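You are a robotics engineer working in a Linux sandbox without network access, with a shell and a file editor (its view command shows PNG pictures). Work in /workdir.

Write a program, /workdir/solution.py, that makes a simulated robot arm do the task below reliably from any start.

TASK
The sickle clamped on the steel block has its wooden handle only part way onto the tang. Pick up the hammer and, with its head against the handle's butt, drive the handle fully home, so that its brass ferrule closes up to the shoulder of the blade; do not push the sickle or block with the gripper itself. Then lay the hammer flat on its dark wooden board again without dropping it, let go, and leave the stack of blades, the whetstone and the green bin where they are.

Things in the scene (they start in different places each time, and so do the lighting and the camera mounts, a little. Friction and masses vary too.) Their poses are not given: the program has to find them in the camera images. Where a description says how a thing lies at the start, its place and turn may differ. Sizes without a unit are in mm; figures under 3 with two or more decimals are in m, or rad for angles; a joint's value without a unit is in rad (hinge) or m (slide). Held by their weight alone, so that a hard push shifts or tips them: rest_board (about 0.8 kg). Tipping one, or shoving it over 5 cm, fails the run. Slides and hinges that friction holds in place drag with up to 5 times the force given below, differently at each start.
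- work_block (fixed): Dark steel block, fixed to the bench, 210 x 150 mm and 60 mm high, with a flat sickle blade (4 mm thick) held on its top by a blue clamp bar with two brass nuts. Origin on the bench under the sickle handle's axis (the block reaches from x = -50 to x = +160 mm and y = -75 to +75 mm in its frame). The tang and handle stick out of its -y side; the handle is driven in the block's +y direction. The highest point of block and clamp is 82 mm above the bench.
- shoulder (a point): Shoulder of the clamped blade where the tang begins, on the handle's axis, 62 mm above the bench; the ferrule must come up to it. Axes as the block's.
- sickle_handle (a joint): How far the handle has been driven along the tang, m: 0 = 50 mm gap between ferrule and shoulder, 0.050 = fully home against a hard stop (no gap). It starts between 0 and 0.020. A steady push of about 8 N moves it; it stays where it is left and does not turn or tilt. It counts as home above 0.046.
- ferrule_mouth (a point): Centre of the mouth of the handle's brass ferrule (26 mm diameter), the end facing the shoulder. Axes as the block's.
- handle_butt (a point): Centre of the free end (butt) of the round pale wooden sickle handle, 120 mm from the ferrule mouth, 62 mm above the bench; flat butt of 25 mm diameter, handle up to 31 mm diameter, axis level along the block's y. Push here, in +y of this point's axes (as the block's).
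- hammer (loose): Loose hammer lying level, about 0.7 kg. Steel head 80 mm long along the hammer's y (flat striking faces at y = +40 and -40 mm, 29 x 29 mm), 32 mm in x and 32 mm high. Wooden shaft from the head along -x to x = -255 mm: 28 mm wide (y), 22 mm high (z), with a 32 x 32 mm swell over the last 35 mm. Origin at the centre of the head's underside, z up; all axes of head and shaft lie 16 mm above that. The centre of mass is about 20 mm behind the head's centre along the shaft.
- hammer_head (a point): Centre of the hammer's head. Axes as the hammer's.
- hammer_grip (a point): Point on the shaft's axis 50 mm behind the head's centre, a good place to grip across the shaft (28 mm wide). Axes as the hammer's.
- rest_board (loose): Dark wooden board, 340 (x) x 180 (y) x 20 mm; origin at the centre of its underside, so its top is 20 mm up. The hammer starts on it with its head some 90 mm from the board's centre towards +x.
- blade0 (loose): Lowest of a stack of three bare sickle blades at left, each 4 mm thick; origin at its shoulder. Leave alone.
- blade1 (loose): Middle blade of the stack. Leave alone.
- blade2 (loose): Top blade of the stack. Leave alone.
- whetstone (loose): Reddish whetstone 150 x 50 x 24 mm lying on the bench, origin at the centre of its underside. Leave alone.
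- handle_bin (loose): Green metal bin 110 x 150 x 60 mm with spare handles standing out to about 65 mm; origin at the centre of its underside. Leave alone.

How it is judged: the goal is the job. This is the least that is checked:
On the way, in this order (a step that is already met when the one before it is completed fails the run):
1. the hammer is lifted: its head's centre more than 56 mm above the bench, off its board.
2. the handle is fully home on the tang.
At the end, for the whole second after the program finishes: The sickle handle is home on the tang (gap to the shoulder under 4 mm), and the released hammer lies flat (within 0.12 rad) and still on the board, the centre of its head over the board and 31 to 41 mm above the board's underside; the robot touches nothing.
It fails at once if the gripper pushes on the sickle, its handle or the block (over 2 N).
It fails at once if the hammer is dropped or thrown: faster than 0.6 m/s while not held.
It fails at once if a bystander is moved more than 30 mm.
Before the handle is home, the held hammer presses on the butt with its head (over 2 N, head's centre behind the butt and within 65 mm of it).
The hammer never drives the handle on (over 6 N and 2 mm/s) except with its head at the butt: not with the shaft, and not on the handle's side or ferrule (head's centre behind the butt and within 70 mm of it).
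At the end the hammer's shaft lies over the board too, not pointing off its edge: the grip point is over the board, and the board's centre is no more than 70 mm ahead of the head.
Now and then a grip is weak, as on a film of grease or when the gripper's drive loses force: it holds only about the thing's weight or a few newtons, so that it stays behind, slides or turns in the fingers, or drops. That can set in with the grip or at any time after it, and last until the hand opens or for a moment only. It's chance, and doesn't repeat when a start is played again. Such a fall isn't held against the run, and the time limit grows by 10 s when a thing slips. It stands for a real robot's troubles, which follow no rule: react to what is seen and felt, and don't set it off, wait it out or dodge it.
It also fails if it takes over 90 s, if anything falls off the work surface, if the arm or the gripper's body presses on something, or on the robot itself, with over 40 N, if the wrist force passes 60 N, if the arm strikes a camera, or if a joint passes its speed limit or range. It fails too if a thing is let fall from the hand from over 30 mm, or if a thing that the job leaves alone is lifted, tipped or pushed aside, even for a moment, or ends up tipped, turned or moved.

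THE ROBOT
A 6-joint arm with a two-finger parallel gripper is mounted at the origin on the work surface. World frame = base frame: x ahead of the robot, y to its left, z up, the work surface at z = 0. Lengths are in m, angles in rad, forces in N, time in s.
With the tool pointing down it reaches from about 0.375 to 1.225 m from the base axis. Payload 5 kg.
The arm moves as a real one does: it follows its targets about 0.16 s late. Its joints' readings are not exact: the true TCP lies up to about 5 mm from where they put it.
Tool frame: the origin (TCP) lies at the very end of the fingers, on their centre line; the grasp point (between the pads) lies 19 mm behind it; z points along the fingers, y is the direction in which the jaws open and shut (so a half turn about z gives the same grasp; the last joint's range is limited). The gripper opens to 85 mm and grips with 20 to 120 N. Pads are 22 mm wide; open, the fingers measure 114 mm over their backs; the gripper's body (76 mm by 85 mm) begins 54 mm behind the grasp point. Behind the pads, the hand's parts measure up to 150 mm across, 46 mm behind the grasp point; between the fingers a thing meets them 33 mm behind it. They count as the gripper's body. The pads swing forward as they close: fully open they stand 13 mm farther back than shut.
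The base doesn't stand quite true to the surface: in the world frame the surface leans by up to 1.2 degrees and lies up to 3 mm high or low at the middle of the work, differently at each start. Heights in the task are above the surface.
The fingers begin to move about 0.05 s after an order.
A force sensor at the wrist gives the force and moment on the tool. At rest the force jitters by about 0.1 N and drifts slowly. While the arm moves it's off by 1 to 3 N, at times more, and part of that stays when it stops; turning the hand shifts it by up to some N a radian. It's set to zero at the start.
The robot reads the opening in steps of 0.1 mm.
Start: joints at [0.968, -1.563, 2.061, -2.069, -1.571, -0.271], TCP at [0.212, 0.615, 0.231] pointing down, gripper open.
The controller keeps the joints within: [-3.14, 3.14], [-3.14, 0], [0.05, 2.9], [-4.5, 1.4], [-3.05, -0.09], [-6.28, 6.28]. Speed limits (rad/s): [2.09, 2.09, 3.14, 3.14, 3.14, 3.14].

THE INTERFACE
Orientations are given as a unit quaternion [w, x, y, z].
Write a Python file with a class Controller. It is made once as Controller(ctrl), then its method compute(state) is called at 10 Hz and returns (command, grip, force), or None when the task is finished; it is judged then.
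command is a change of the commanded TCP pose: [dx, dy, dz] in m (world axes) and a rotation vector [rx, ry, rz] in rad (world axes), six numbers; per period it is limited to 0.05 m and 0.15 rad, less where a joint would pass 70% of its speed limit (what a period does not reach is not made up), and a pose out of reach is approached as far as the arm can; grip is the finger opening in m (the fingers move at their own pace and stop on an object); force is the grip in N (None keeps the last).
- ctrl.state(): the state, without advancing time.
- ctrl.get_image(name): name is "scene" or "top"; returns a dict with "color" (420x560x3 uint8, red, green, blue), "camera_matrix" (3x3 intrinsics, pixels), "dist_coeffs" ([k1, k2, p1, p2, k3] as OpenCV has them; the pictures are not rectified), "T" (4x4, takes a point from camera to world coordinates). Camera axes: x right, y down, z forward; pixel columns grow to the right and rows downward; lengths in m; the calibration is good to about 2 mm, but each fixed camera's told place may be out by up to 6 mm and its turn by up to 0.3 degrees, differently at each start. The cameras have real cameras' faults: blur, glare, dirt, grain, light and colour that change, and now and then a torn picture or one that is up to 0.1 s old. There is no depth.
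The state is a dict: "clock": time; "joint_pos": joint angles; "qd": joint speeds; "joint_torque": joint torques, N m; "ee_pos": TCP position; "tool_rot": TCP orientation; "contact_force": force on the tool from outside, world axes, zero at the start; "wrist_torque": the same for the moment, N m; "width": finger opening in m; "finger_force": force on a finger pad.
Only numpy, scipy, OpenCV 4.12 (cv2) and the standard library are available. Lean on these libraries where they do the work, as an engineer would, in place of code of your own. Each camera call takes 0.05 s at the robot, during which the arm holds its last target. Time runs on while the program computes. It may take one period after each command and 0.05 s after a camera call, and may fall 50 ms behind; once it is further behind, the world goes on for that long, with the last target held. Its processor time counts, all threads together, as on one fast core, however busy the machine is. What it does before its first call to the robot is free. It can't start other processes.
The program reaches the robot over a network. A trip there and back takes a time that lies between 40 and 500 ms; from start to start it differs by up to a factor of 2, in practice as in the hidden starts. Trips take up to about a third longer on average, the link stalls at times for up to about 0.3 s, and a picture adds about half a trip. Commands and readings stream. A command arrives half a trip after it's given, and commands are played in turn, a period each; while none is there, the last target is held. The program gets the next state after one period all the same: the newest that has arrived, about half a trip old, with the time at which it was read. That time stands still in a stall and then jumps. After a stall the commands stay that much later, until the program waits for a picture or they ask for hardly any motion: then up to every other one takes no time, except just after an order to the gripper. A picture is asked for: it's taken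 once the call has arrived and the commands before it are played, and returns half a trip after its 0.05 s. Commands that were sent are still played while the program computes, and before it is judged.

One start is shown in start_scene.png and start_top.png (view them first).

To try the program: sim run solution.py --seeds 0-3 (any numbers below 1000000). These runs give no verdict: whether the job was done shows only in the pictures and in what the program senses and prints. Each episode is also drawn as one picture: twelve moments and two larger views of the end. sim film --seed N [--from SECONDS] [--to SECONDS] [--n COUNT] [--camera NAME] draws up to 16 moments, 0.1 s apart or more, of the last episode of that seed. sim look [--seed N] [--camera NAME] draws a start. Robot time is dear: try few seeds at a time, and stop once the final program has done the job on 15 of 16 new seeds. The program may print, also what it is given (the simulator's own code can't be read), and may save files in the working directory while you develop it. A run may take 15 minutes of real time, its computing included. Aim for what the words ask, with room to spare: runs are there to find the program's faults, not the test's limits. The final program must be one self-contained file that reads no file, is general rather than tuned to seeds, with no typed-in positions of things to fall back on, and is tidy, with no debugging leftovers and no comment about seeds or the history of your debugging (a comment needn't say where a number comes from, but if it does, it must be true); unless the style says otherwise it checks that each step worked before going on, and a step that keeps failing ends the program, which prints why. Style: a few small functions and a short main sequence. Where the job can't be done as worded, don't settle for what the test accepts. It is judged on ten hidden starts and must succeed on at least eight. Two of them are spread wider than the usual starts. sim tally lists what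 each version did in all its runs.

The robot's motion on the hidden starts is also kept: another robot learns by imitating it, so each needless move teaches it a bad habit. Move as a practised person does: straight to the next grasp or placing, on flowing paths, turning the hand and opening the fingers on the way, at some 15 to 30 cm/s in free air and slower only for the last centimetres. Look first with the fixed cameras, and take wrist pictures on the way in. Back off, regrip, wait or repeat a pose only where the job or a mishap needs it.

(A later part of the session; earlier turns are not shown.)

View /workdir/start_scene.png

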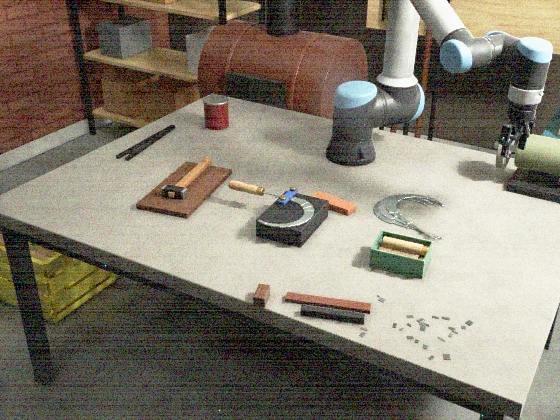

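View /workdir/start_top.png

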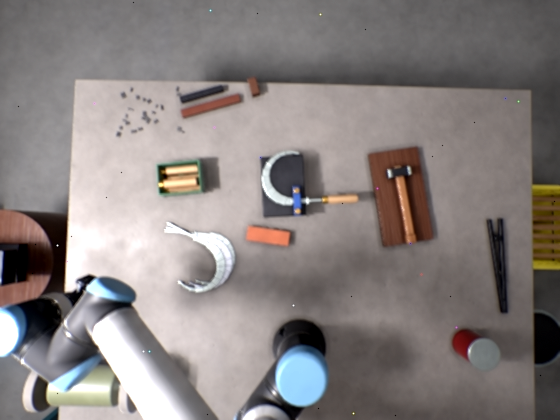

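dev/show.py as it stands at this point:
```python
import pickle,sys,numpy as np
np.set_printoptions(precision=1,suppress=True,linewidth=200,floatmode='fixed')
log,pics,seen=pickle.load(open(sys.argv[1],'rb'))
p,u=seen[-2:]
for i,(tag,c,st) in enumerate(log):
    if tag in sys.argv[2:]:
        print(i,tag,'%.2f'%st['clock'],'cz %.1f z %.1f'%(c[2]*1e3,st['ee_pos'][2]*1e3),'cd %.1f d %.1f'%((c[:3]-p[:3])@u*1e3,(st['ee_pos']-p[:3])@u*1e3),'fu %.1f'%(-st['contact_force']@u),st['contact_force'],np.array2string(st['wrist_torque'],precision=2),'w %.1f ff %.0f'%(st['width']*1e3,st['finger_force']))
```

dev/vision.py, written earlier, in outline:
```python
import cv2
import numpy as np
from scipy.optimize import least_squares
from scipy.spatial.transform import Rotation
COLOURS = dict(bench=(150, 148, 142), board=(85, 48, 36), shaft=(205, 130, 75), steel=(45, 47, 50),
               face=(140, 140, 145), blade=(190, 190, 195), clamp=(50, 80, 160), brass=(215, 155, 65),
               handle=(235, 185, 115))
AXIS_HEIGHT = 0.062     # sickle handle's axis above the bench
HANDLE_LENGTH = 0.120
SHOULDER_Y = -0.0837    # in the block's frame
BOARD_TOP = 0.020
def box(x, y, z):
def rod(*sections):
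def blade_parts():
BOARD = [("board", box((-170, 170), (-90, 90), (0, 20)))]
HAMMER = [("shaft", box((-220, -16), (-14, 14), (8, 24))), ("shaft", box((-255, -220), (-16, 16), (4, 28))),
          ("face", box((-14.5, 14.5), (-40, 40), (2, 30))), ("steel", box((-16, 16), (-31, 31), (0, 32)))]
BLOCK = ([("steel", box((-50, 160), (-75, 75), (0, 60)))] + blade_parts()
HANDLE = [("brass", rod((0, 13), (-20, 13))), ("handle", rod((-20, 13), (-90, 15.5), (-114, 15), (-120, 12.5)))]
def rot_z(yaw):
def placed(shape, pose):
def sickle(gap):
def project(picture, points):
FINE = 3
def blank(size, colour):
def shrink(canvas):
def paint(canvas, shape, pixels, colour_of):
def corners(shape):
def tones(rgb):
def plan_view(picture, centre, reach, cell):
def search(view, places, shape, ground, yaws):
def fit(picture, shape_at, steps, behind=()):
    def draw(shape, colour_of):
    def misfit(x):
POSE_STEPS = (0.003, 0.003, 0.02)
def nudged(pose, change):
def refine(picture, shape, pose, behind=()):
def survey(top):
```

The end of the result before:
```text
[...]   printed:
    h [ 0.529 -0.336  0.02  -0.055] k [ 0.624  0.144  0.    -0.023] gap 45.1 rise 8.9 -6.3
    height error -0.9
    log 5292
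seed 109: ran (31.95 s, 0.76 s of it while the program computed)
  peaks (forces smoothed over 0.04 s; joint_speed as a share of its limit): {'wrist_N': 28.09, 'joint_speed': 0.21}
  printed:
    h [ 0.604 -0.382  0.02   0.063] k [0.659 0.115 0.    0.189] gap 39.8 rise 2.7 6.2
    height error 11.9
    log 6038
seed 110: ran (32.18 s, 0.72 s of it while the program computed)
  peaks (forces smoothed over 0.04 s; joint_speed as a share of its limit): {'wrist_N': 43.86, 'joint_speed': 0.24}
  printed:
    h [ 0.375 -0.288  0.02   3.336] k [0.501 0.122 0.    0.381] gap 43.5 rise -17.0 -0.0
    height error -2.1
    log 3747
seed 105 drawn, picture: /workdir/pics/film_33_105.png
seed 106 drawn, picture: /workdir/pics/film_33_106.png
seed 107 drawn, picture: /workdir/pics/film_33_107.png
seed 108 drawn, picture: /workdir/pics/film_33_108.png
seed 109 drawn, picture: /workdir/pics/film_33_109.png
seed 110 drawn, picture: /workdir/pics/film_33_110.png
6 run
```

```bash
cd /workdir; for f in dev/log_*; do echo $f; python3 dev/show.py $f close | tail -2;  python3 dev/show.py $f lift push hold back down| awk 'NR%9==0'; done
```

```text
dev/log_3276.pkl
126 close 13.90 cz 43.0 z 43.2 cd -236.1 d -236.5 fu 1.1 [ 1.3 -1.3  2.4] [-0.42 -0.25  0.00] w 23.8 ff 118
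127 close 14.00 cz 43.0 z 43.2 cd -236.1 d -236.4 fu 1.1 [ 1.3 -1.3  2.0] [-0.45 -0.25  0.03] w 23.8 ff 118
136 lift 14.90 cz 96.2 z 82.9 cd -150.4 d -214.6 fu -0.5 [-0.8  0.6 -5.8] [-0.12  0.03 -0.01] w 23.8 ff 118
145 lift 15.80 cz 72.2 z 87.7 cd -22.7 d -84.3 fu -1.6 [ 2.0  1.3 -5.9] [-0.06 -0.17  0.00] w 23.8 ff 118
154 push 16.70 cz 69.0 z 68.6 cd -13.8 d -14.9 fu -0.3 [-0.2  0.4 -5.9] [-0.03 -0.11 -0.01] w 23.8 ff 118
163 push 17.60 cz 69.0 z 68.5 cd -3.0 d -8.4 fu 0.1 [ 0.1 -0.1 -5.8] [-0.06 -0.08  0.01] w 23.8 ff 118
172 push 18.50 cz 69.0 z 68.5 cd 7.8 d 2.4 fu -0.4 [ 0.4  0.3 -6.3] [-0.03 -0.11  0.00] w 23.8 ff 118
181 push 19.40 cz 69.0 z 68.8 cd 18.6 d 12.2 fu 11.8 [ -1.0 -11.8  -7.3] [-3.66  0.34  0.46] w 23.8 ff 119
190 push 20.30 cz 69.0 z 68.8 cd 27.6 d 23.0 fu 12.1 [ -1.4 -12.1  -7.2] [-3.66  0.30  0.43] w 23.8 ff 119
199 push 21.20 cz 69.0 z 68.8 cd 30.3 d 28.1 fu 12.3 [ -1.4 -12.3  -7.3] [-3.63  0.25  0.45] w 23.8 ff 119
208 push 22.10 cz 69.0 z 68.8 cd 33.0 d 30.8 fu 12.0 [ -1.4 -12.0  -7.7] [-3.62  0.22  0.41] w 23.8 ff 119
217 push 23.01 cz 69.0 z 68.8 cd 35.7 d 33.6 fu 11.9 [ -1.1 -11.9  -7.6] [-3.64  0.22  0.44] w 23.8 ff 119
226 push 23.90 cz 69.0 z 68.8 cd 38.4 d 36.2 fu 11.9 [ -1.0 -11.9  -7.5] [-3.66  0.16  0.41] w 23.8 ff 119
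235 push 24.80 cz 69.0 z 68.8 cd 41.1 d 38.9 fu 11.9 [ -0.9 -11.9  -8.1] [-3.64  0.14  0.41] w 23.8 ff 119
244 push 25.70 cz 69.0 z 68.8 cd 43.8 d 41.6 fu 11.9 [ -0.7 -11.9  -7.9] [-3.63  0.16  0.43] w 23.8 ff 119
253 push 26.60 cz 69.0 z 68.9 cd 46.5 d 44.1 fu 16.4 [ -1.3 -16.4  -8.2] [-4.94  0.29  0.57] w 23.8 ff 119
262 back 27.50 cz 69.0 z 69.2 cd 31.8 d 44.8 fu 27.9 [ -3.3 -27.8  -9.0] [-8.41  0.74  0.99] w 23.8 ff 119
271 back 29.40 cz 75.6 z 70.1 cd -71.3 d 0.6 fu -0.8 [ 0.8  0.7 -6.5] [ 0.05 -0.24 -0.03] w 23.7 ff 119
280 back 30.30 cz 64.7 z 76.0 cd -219.9 d -148.4 fu 0.0 [-1.2  0.2 -6.1] [-0.05 -0.09  0.00] w 23.7 ff 119
289 back 31.20 cz 45.0 z 45.3 cd -236.1 d -235.4 fu -0.3 [ 0.2  0.3 -5.6] [-0.07 -0.06  0.00] w 23.7 ff 119
298 down 32.10 cz 42.6 z 43.7 cd -236.1 d -235.7 fu -0.4 [ 0.2  0.4 -4.8] [-0.05 -0.07 -0.02] w 23.7 ff 119
dev/log_3747.pkl
123 close 13.90 cz 36.9 z 37.4 cd -55.0 d -55.7 fu 1.4 [ 0.4 -1.3  6.6] [-0.42 -0.29  0.02] w 23.8 ff 118
124 close 14.01 cz 36.9 z 37.4 cd -55.0 d -55.7 fu 2.2 [ 1.3 -1.8  4.5] [-0.61 -0.50  0.03] w 23.8 ff 118
133 lift 14.91 cz 89.2 z 76.9 cd -57.6 d -55.7 fu -0.3 [-2.4 -0.7 -7.3] [-0.05  0.07  0.01] w 23.7 ff 119
142 lift 15.80 cz 62.9 z 77.7 cd -15.0 d -45.1 fu 0.4 [ 1.7  0.3 -7.7] [ 0.01 -0.34 -0.02] w 23.7 ff 119
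151 push 16.71 cz 62.9 z 62.4 cd -11.4 d -14.6 fu -0.1 [-0.2  0.0 -7.5] [ 0.01 -0.11 -0.01] w 23.7 ff 119
160 push 17.61 cz 62.9 z 62.9 cd -0.6 d -7.0 fu 12.2 [  4.5 -11.3 -10.8] [-3.35 -1.53  0.31] w 23.7 ff 119
169 push 18.50 cz 62.9 z 62.9 cd 10.2 d 3.7 fu 12.4 [  4.9 -11.4 -10.4] [-3.28 -1.74  0.28] w 23.7 ff 119
178 push 19.40 cz 62.9 z 63.0 cd 21.0 d 14.5 fu 12.1 [  5.5 -10.9  -9.9] [-3.20 -1.88  0.28] w 23.7 ff 119
187 push 20.30 cz 62.9 z 63.0 cd 30.9 d 25.0 fu 12.0 [  5.5 -10.8  -9.8] [-3.17 -1.97  0.26] w 23.7 ff 119
196 push 21.20 cz 62.9 z 63.0 cd 33.6 d 31.3 fu 12.4 [  5.7 -11.1  -9.3] [-3.09 -1.94  0.23] w 23.7 ff 119
205 push 22.10 cz 62.9 z 63.0 cd 36.3 d 34.0 fu 12.1 [  5.7 -10.7  -9.4] [-3.07 -2.00  0.21] w 23.7 ff 119
214 push 23.01 cz 62.9 z 63.2 cd 39.0 d 36.5 fu 16.0 [  7.7 -14.1 -10.0] [-4.08 -2.53  0.32] w 23.7 ff 119
223 back 23.90 cz 62.9 z 63.7 cd 24.3 d 37.1 fu 28.1 [ 12.0 -25.4 -12.4] [-7.45 -3.80  0.69] w 23.7 ff 119
232 back 25.86 cz 70.5 z 64.1 cd -19.3 d 4.7 fu -0.3 [ 0.8  0.7 -7.4] [ 0.13 -0.29 -0.01] w 23.7 ff 120
241 back 26.77 cz 39.7 z 65.6 cd -55.0 d -43.3 fu -0.4 [-1.1 -0.1 -7.3] [-0.07 -0.00 -0.02] w 23.7 ff 120
250 down 27.67 cz 38.3 z 38.5 cd -55.0 d -54.4 fu -0.2 [-0.3  0.1 -7.6] [-0.01 -0.11  0.01] w 23.7 ff 120
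259 down 28.57 cz 36.5 z 37.4 cd -55.0 d -55.3 fu -4.6 [-3.8  3.5 15.1] [ 1.06  0.97 -0.00] w 23.7 ff 123
dev/log_4866.pkl
112 close 12.36 cz 35.3 z 35.7 cd -44.9 d -45.5 fu 3.1 [ 2.2 -2.6  3.7] [-0.65 -0.48 -0.02] w 23.8 ff 118
113 close 12.47 cz 35.3 z 35.7 cd -44.9 d -45.5 fu 2.7 [ 2.0 -2.2  3.5] [-0.65 -0.51 -0.01] w 23.8 ff 118
122 lift 13.36 cz 85.8 z 74.3 cd -53.5 d -46.8 fu -1.0 [-1.2  0.7 -6.4] [-0.05  0.28 -0.01] w 23.7 ff 119
131 lift 14.26 cz 61.3 z 70.0 cd -15.0 d -33.1 fu 1.5 [ 1.3 -1.2 -7.0] [ 0.05 -0.13  0.02] w 23.7 ff 118
140 push 15.16 cz 61.3 z 60.8 cd -9.0 d -14.2 fu 0.5 [ 0.4 -0.4 -6.4] [-0.05  0.08  0.03] w 23.7 ff 118
149 push 16.06 cz 61.3 z 60.8 cd 1.8 d -3.8 fu 0.4 [ 0.7 -0.2 -6.4] [-0.03  0.07  0.00] w 23.7 ff 118
158 push 16.97 cz 61.3 z 61.3 cd 12.6 d 5.9 fu 12.4 [  1.6 -12.5  -7.3] [-3.66 -0.27 -0.43] w 23.7 ff 119
167 push 17.86 cz 61.3 z 61.3 cd 18.9 d 16.3 fu 12.3 [  2.2 -12.1  -6.8] [-3.57 -0.38 -0.43] w 23.7 ff 119
176 push 18.76 cz 61.3 z 61.4 cd 21.6 d 19.3 fu 12.3 [  2.4 -12.0  -6.6] [-3.53 -0.42 -0.42] w 23.7 ff 119
185 push 19.66 cz 61.3 z 61.4 cd 24.3 d 22.0 fu 12.2 [  2.4 -12.0  -7.1] [-3.53 -0.47 -0.44] w 23.7 ff 119
194 push 20.57 cz 61.3 z 61.4 cd 27.0 d 24.7 fu 12.5 [  2.8 -12.2  -6.8] [-3.51 -0.52 -0.44] w 23.7 ff 119
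203 push 21.46 cz 61.3 z 61.4 cd 29.7 d 27.4 fu 12.3 [  3.2 -11.9  -6.9] [-3.49 -0.58 -0.44] w 23.7 ff 119
212 push 22.37 cz 61.3 z 61.4 cd 32.4 d 30.1 fu 12.4 [  3.2 -12.0  -6.7] [-3.48 -0.63 -0.46] w 23.7 ff 119
221 hold 23.27 cz 61.3 z 61.7 cd 33.9 d 31.7 fu 27.0 [  1.7 -27.5  -8.3] [-8.02 -0.29 -0.82] w 23.7 ff 119
230 back 25.08 cz 64.2 z 60.8 cd -2.4 d 4.3 fu 0.0 [ 0.5  0.1 -6.6] [0.02 0.00 0.00] w 23.7 ff 119
239 back 25.99 cz 53.3 z 68.2 cd -43.0 d -27.6 fu 0.2 [-0.4 -0.3 -6.3] [-0.04  0.14  0.01] w 23.7 ff 119
248 back 26.89 cz 37.3 z 37.1 cd -44.9 d -44.4 fu 0.2 [ 0.1 -0.2 -6.3] [-0.01  0.09  0.01] w 23.7 ff 119
257 down 27.79 cz 34.9 z 35.8 cd -44.9 d -44.8 fu -2.1 [-1.9  1.6  5.5] [0.48 0.59 0.01] w 23.7 ff 121
dev/log_5012.pkl
106 close 11.88 cz 43.2 z 43.1 cd -214.1 d -214.6 fu 2.5 [ 0.3 -2.6  1.2] [-0.66  0.07 -0.02] w 33.0 ff 1
107 close 11.97 cz 43.2 z 43.8 cd -214.1 d -214.9 fu -2.2 [-1.0  1.9 12.4] [0.56 0.53 0.04] w 23.8 ff 118
116 lift 12.88 cz 95.0 z 79.9 cd -125.0 d -198.2 fu 1.1 [-0.6 -1.4 -6.1] [-0.20  0.23 -0.02] w 23.7 ff 119
125 lift 13.78 cz 69.2 z 83.9 cd -15.0 d -62.8 fu 0.1 [ 2.0  0.7 -7.3] [ 0.06 -0.01  0.01] w 23.7 ff 119
134 push 14.68 cz 69.2 z 68.7 cd -11.4 d -14.6 fu 0.4 [ 0.4 -0.3 -7.0] [-0.05  0.07 -0.01] w 23.7 ff 119
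143 push 15.57 cz 69.2 z 69.2 cd -0.6 d -7.4 fu 13.1 [  2.6 -13.0  -8.7] [-3.66 -0.48 -0.36] w 23.7 ff 119
152 push 16.48 cz 69.2 z 69.2 cd 10.2 d 3.3 fu 12.6 [  2.8 -12.4  -8.3] [-3.60 -0.60 -0.37] w 23.7 ff 119
161 push 17.38 cz 69.2 z 69.2 cd 21.0 d 14.1 fu 12.8 [  3.3 -12.4  -8.3] [-3.56 -0.72 -0.37] w 23.7 ff 119
170 push 18.27 cz 69.2 z 69.2 cd 30.0 d 24.9 fu 13.0 [  3.6 -12.5  -8.3] [-3.53 -0.79 -0.39] w 23.7 ff 119
179 push 19.18 cz 69.2 z 69.2 cd 32.7 d 30.5 fu 12.4 [  3.5 -11.9  -8.0] [-3.44 -0.85 -0.38] w 23.7 ff 119
188 push 20.07 cz 69.2 z 69.2 cd 35.4 d 33.2 fu 12.3 [  3.8 -11.7  -7.9] [-3.42 -0.87 -0.39] w 23.7 ff 119
197 hold 20.98 cz 69.2 z 69.7 cd 36.3 d 34.2 fu 30.2 [  4.5 -30.5 -10.3] [-8.90 -1.06 -0.69] w 23.7 ff 119
206 back 22.93 cz 74.3 z 68.9 cd -48.4 d 4.2 fu -0.7 [ 0.1  0.8 -7.0] [ 0.12  0.02 -0.01] w 23.7 ff 119
215 back 23.82 cz 64.6 z 76.3 cd -200.4 d -127.7 fu 0.8 [ 0.3 -0.7 -6.3] [-0.02  0.10  0.01] w 23.7 ff 119
224 back 24.72 cz 45.2 z 45.2 cd -214.1 d -213.3 fu 0.3 [ 0.3 -0.2 -6.8] [-0.05  0.08  0.00] w 23.7 ff 119
233 down 25.62 cz 42.8 z 43.9 cd -214.1 d -214.1 fu -2.8 [-1.9  2.3  7.1] [ 0.69  0.57 -0.02] w 23.7 ff 121
dev/log_5292.pkl
107 close 11.92 cz 38.1 z 38.4 cd -191.5 d -191.9 fu 1.8 [ 1.6 -1.9  2.8] [-0.45 -0.35 -0.01] w 23.8 ff 118
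108 close 12.01 cz 38.1 z 38.4 cd -191.5 d -191.8 fu 2.0 [ 1.6 -2.0  2.5] [-0.44 -0.36  0.00] w 23.8 ff 118
117 lift 12.92 cz 82.3 z 85.9 cd -71.4 d -156.3 fu 1.0 [ 0.2 -1.0 -6.0] [-0.09  0.12  0.01] w 23.7 ff 119
126 lift 13.82 cz 64.1 z 64.7 cd -15.0 d -17.3 fu -0.3 [ 0.6  0.3 -6.8] [0.11 0.05 0.02] w 23.7 ff 118
135 push 14.72 cz 64.1 z 63.7 cd -6.6 d -11.3 fu 0.8 [ 0.2 -0.8 -6.5] [-0.02  0.06  0.01] w 23.7 ff 119
144 push 15.62 cz 64.1 z 63.9 cd 4.2 d -1.2 fu 13.2 [ -1.8 -13.1  -6.7] [-3.58  0.86 -0.43] w 23.7 ff 119
153 push 16.52 cz 64.1 z 64.0 cd 15.0 d 9.3 fu 12.7 [ -2.2 -12.6  -6.3] [-3.52  0.81 -0.41] w 23.7 ff 119
162 push 17.42 cz 64.1 z 64.0 cd 25.8 d 19.8 fu 12.9 [ -1.7 -12.8  -6.2] [-3.52  0.74 -0.40] w 23.7 ff 119
171 push 18.32 cz 64.1 z 64.0 cd 33.0 d 30.5 fu 12.6 [ -1.8 -12.6  -5.9] [-3.47  0.67 -0.42] w 23.7 ff 119
180 push 19.22 cz 64.1 z 64.0 cd 35.7 d 33.7 fu 12.5 [ -1.8 -12.5  -6.1] [-3.44  0.63 -0.40] w 23.7 ff 119
189 push 20.12 cz 64.1 z 64.0 cd 38.4 d 36.4 fu 12.4 [ -1.5 -12.4  -5.6] [-3.45  0.62 -0.40] w 23.7 ff 119
198 push 21.02 cz 64.1 z 64.0 cd 41.1 d 39.1 fu 12.7 [ -1.3 -12.6  -5.6] [-3.44  0.62 -0.43] w 23.7 ff 119
207 push 21.92 cz 64.1 z 64.1 cd 43.8 d 41.8 fu 12.7 [ -1.5 -12.6  -5.8] [-3.43  0.61 -0.41] w 23.7 ff 119
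216 push 22.82 cz 64.1 z 64.1 cd 46.5 d 44.4 fu 14.9 [ -2.4 -14.8  -5.7] [-4.13  0.87 -0.48] w 23.7 ff 119
225 back 23.72 cz 64.1 z 64.2 cd 42.1 d 45.3 fu 29.3 [ -6.6 -29.2  -6.4] [-8.31  2.06 -0.89] w 23.7 ff 119
234 back 25.51 cz 71.7 z 65.2 cd -75.4 d 3.6 fu -0.6 [-0.1  0.6 -6.1] [ 0.17 -0.01  0.01] w 23.7 ff 119
243 back 26.42 cz 40.1 z 60.7 cd -191.5 d -171.2 fu 1.4 [ 0.4 -1.4 -5.3] [-0.18  0.12  0.00] w 23.7 ff 119
252 down 27.32 cz 38.9 z 39.7 cd -191.5 d -191.1 fu 0.1 [-0.1 -0.1 -6.0] [ 0.01  0.06 -0.00] w 23.7 ff 119
261 down 28.22 cz 37.4 z 38.3 cd -191.5 d -192.1 fu -2.9 [-3.7  3.0 19.2] [1.09 1.18 0.03] w 23.7 ff 122
dev/log_6038.pkl
95 close 10.87 cz 50.9 z 51.2 cd -188.6 d -189.0 fu 1.0 [ 1.2 -0.8  2.9] [-0.16 -0.40  0.04] w 23.7 ff 118
96 close 10.97 cz 50.9 z 51.2 cd -188.6 d -189.0 fu 0.9 [ 1.0 -0.7  2.9] [-0.18 -0.39  0.02] w 23.7 ff 118
105 lift 11.87 cz 99.3 z 96.4 cd -92.0 d -162.2 fu 0.2 [-0.2 -0.2 -5.4] [-0.18  0.16 -0.03] w 23.7 ff 118
114 lift 12.77 cz 76.9 z 80.6 cd -15.0 d -25.7 fu -0.7 [ 0.2  0.8 -6.6] [0.06 0.05 0.03] w 23.7 ff 118
123 push 13.67 cz 76.9 z 76.3 cd -9.0 d -13.6 fu 0.2 [ 0.2 -0.2 -6.9] [-0.08  0.10 -0.00] w 23.7 ff 118
132 push 14.57 cz 76.9 z 76.3 cd 1.8 d -3.0 fu 0.3 [-0.2 -0.3 -6.2] [-0.06  0.08  0.00] w 23.7 ff 118
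141 push 15.47 cz 76.9 z 76.8 cd 12.6 d 6.6 fu 12.4 [  0.9 -12.4  -7.3] [-3.76 -0.03 -0.63] w 23.7 ff 118
150 push 16.37 cz 76.9 z 76.8 cd 23.4 d 17.4 fu 12.6 [  2.3 -12.4  -8.3] [-3.72 -0.48 -0.69] w 23.7 ff 118
159 push 17.27 cz 76.9 z 76.8 cd 28.8 d 26.6 fu 12.7 [  3.5 -12.2  -8.2] [-3.61 -0.84 -0.75] w 23.7 ff 118
168 push 18.17 cz 76.9 z 76.8 cd 31.5 d 29.4 fu 12.4 [  3.7 -12.0  -8.2] [-3.60 -0.88 -0.74] w 23.7 ff 118
177 push 19.07 cz 76.9 z 76.9 cd 34.2 d 32.1 fu 12.3 [  4.0 -11.8  -8.3] [-3.58 -0.96 -0.76] w 23.7 ff 118
186 push 19.97 cz 76.9 z 76.9 cd 36.9 d 34.8 fu 12.0 [  4.1 -11.5  -8.8] [-3.61 -1.00 -0.77] w 23.7 ff 118
195 push 20.87 cz 76.9 z 76.9 cd 39.6 d 37.5 fu 11.9 [  4.1 -11.3  -8.5] [-3.58 -1.02 -0.75] w 23.7 ff 118
204 push 21.77 cz 76.9 z 76.9 cd 42.3 d 40.2 fu 12.0 [  3.9 -11.5  -8.3] [-3.58 -1.00 -0.74] w 23.7 ff 118
213 push 22.67 cz 76.9 z 76.9 cd 45.0 d 42.9 fu 12.3 [  4.3 -11.7  -8.2] [-3.58 -1.04 -0.76] w 23.7 ff 118
222 hold 23.57 cz 76.9 z 77.1 cd 47.1 d 44.7 fu 23.3 [  1.1 -23.5  -7.8] [-6.94 -0.21 -1.15] w 23.7 ff 118
231 back 25.24 cz 77.3 z 76.3 cd 13.1 d 17.4 fu -0.0 [ 0.0  0.0 -6.4] [-0.06  0.09 -0.02] w 23.7 ff 119
240 back 26.14 cz 82.1 z 83.5 cd -143.3 d -70.8 fu -0.2 [ 0.1  0.2 -6.3] [-0.04  0.09 -0.01] w 23.7 ff 119
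249 back 27.04 cz 52.9 z 54.2 cd -188.6 d -187.3 fu 0.6 [-0.1 -0.6 -6.7] [-0.09  0.11 -0.00] w 23.7 ff 119
258 down 27.94 cz 51.1 z 51.7 cd -188.6 d -188.3 fu -0.3 [-0.3  0.3 -5.0] [-0.01  0.09 -0.00] w 23.7 ff 119
```

```bash
cd /workdir; cat > dev/t4.py <<'E'
import sys;sys.path.insert(0,'dev')
from vision import *
import glob,pickle
for f in sorted(glob.glob('dev/log_*')):
    log,pics,seen=pickle.load(open(f,'rb'));b,h,k,gap,p,u=seen
    L=[(t,(c[:3]-p[:3])@u*1e3,(s['ee_pos']-p[:3])@u*1e3,-s['contact_force']@u) for t,c,s in log if t in('push','hold')]
    t,cd,d,F=map(np.array,zip(*L));i=np.argmax(F>4);drag=np.median(F[i:]);j=np.where(F<drag+1)[0][-1]
    ka=F[-1]/(cd[-1]-d[-1]);kg=(F[-1]-drag)/(d[-1]-d[j]-.1)
    sh=lambda c:placed(HANDLE[:1],(0,SHOULDER_Y-c[0],0,0))
    g2=fit(pics[2],lambda c:placed(sickle(c[0]),k),(.003,))
    print(f,'r %.2f lastfree %.1f travel %.1f gap %.1f karm %.1f kgrip %.1f ktot %.1f'%(np.hypot(*p[:2]),d[i-1],d[j]-d[i-1],gap*1e3,ka,kg,1/(1/ka+1/kg)),g2)
E
python3 dev/t4.py
```

```text
dev/log_3276.pkl r 0.69 lastfree 2.4 travel 41.4 gap 40.1 karm 14.2 kgrip 16.8 ktot 7.7 (array([-0.00303244]), np.float32(0.79301345))
dev/log_3747.pkl r 0.66 lastfree -9.4 travel 45.6 gap 43.5 karm 12.7 kgrip 18.3 ktot 7.5 (array([-0.01777226]), np.float32(0.4964022))
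dev/log_4866.pkl r 0.66 lastfree -1.3 travel 32.0 gap 30.8 karm 13.3 kgrip 16.4 ktot 7.3 (array([0.00033706]), np.float32(0.78660864))
dev/log_5012.pkl r 0.57 lastfree -10.0 travel 43.1 gap 42.5 karm 14.4 kgrip 18.5 ktot 8.1 (array([0.00015194]), np.float32(0.72427046))
dev/log_5292.pkl r 0.59 lastfree -1.8 travel 46.0 gap 45.1 karm 16.3 kgrip 17.0 ktot 8.3 (array([0.00036681]), np.float32(0.78800803))
dev/log_6038.pkl r 0.69 lastfree 4.1 travel 39.6 gap 39.8 karm 13.0 kgrip 11.7 ktot 6.2 (array([0.00271087]), np.float32(0.7395958))
```

```bash
cd /workdir; cat > dev/t5.py <<'E'
import sys;sys.path.insert(0,'dev')
from vision import *
import glob,pickle,ortho as O
r=[];xr,yr=(-.08,.08),(-.3,0)
for f in sorted(glob.glob('dev/log_*')):
    log,pics,seen=pickle.load(open(f,'rb'));k=seen[2]
    r.append(np.vstack([O.grid(O.ortho(pics[i],k[[0,1,3]],.064,xr,yr),xr,yr) for i in(0,2,3)]))
cv2.imwrite('dev/m.png',np.hstack(r)[...,::-1])
E
python3 dev/t5.py
```

View /workdir/dev/m.png

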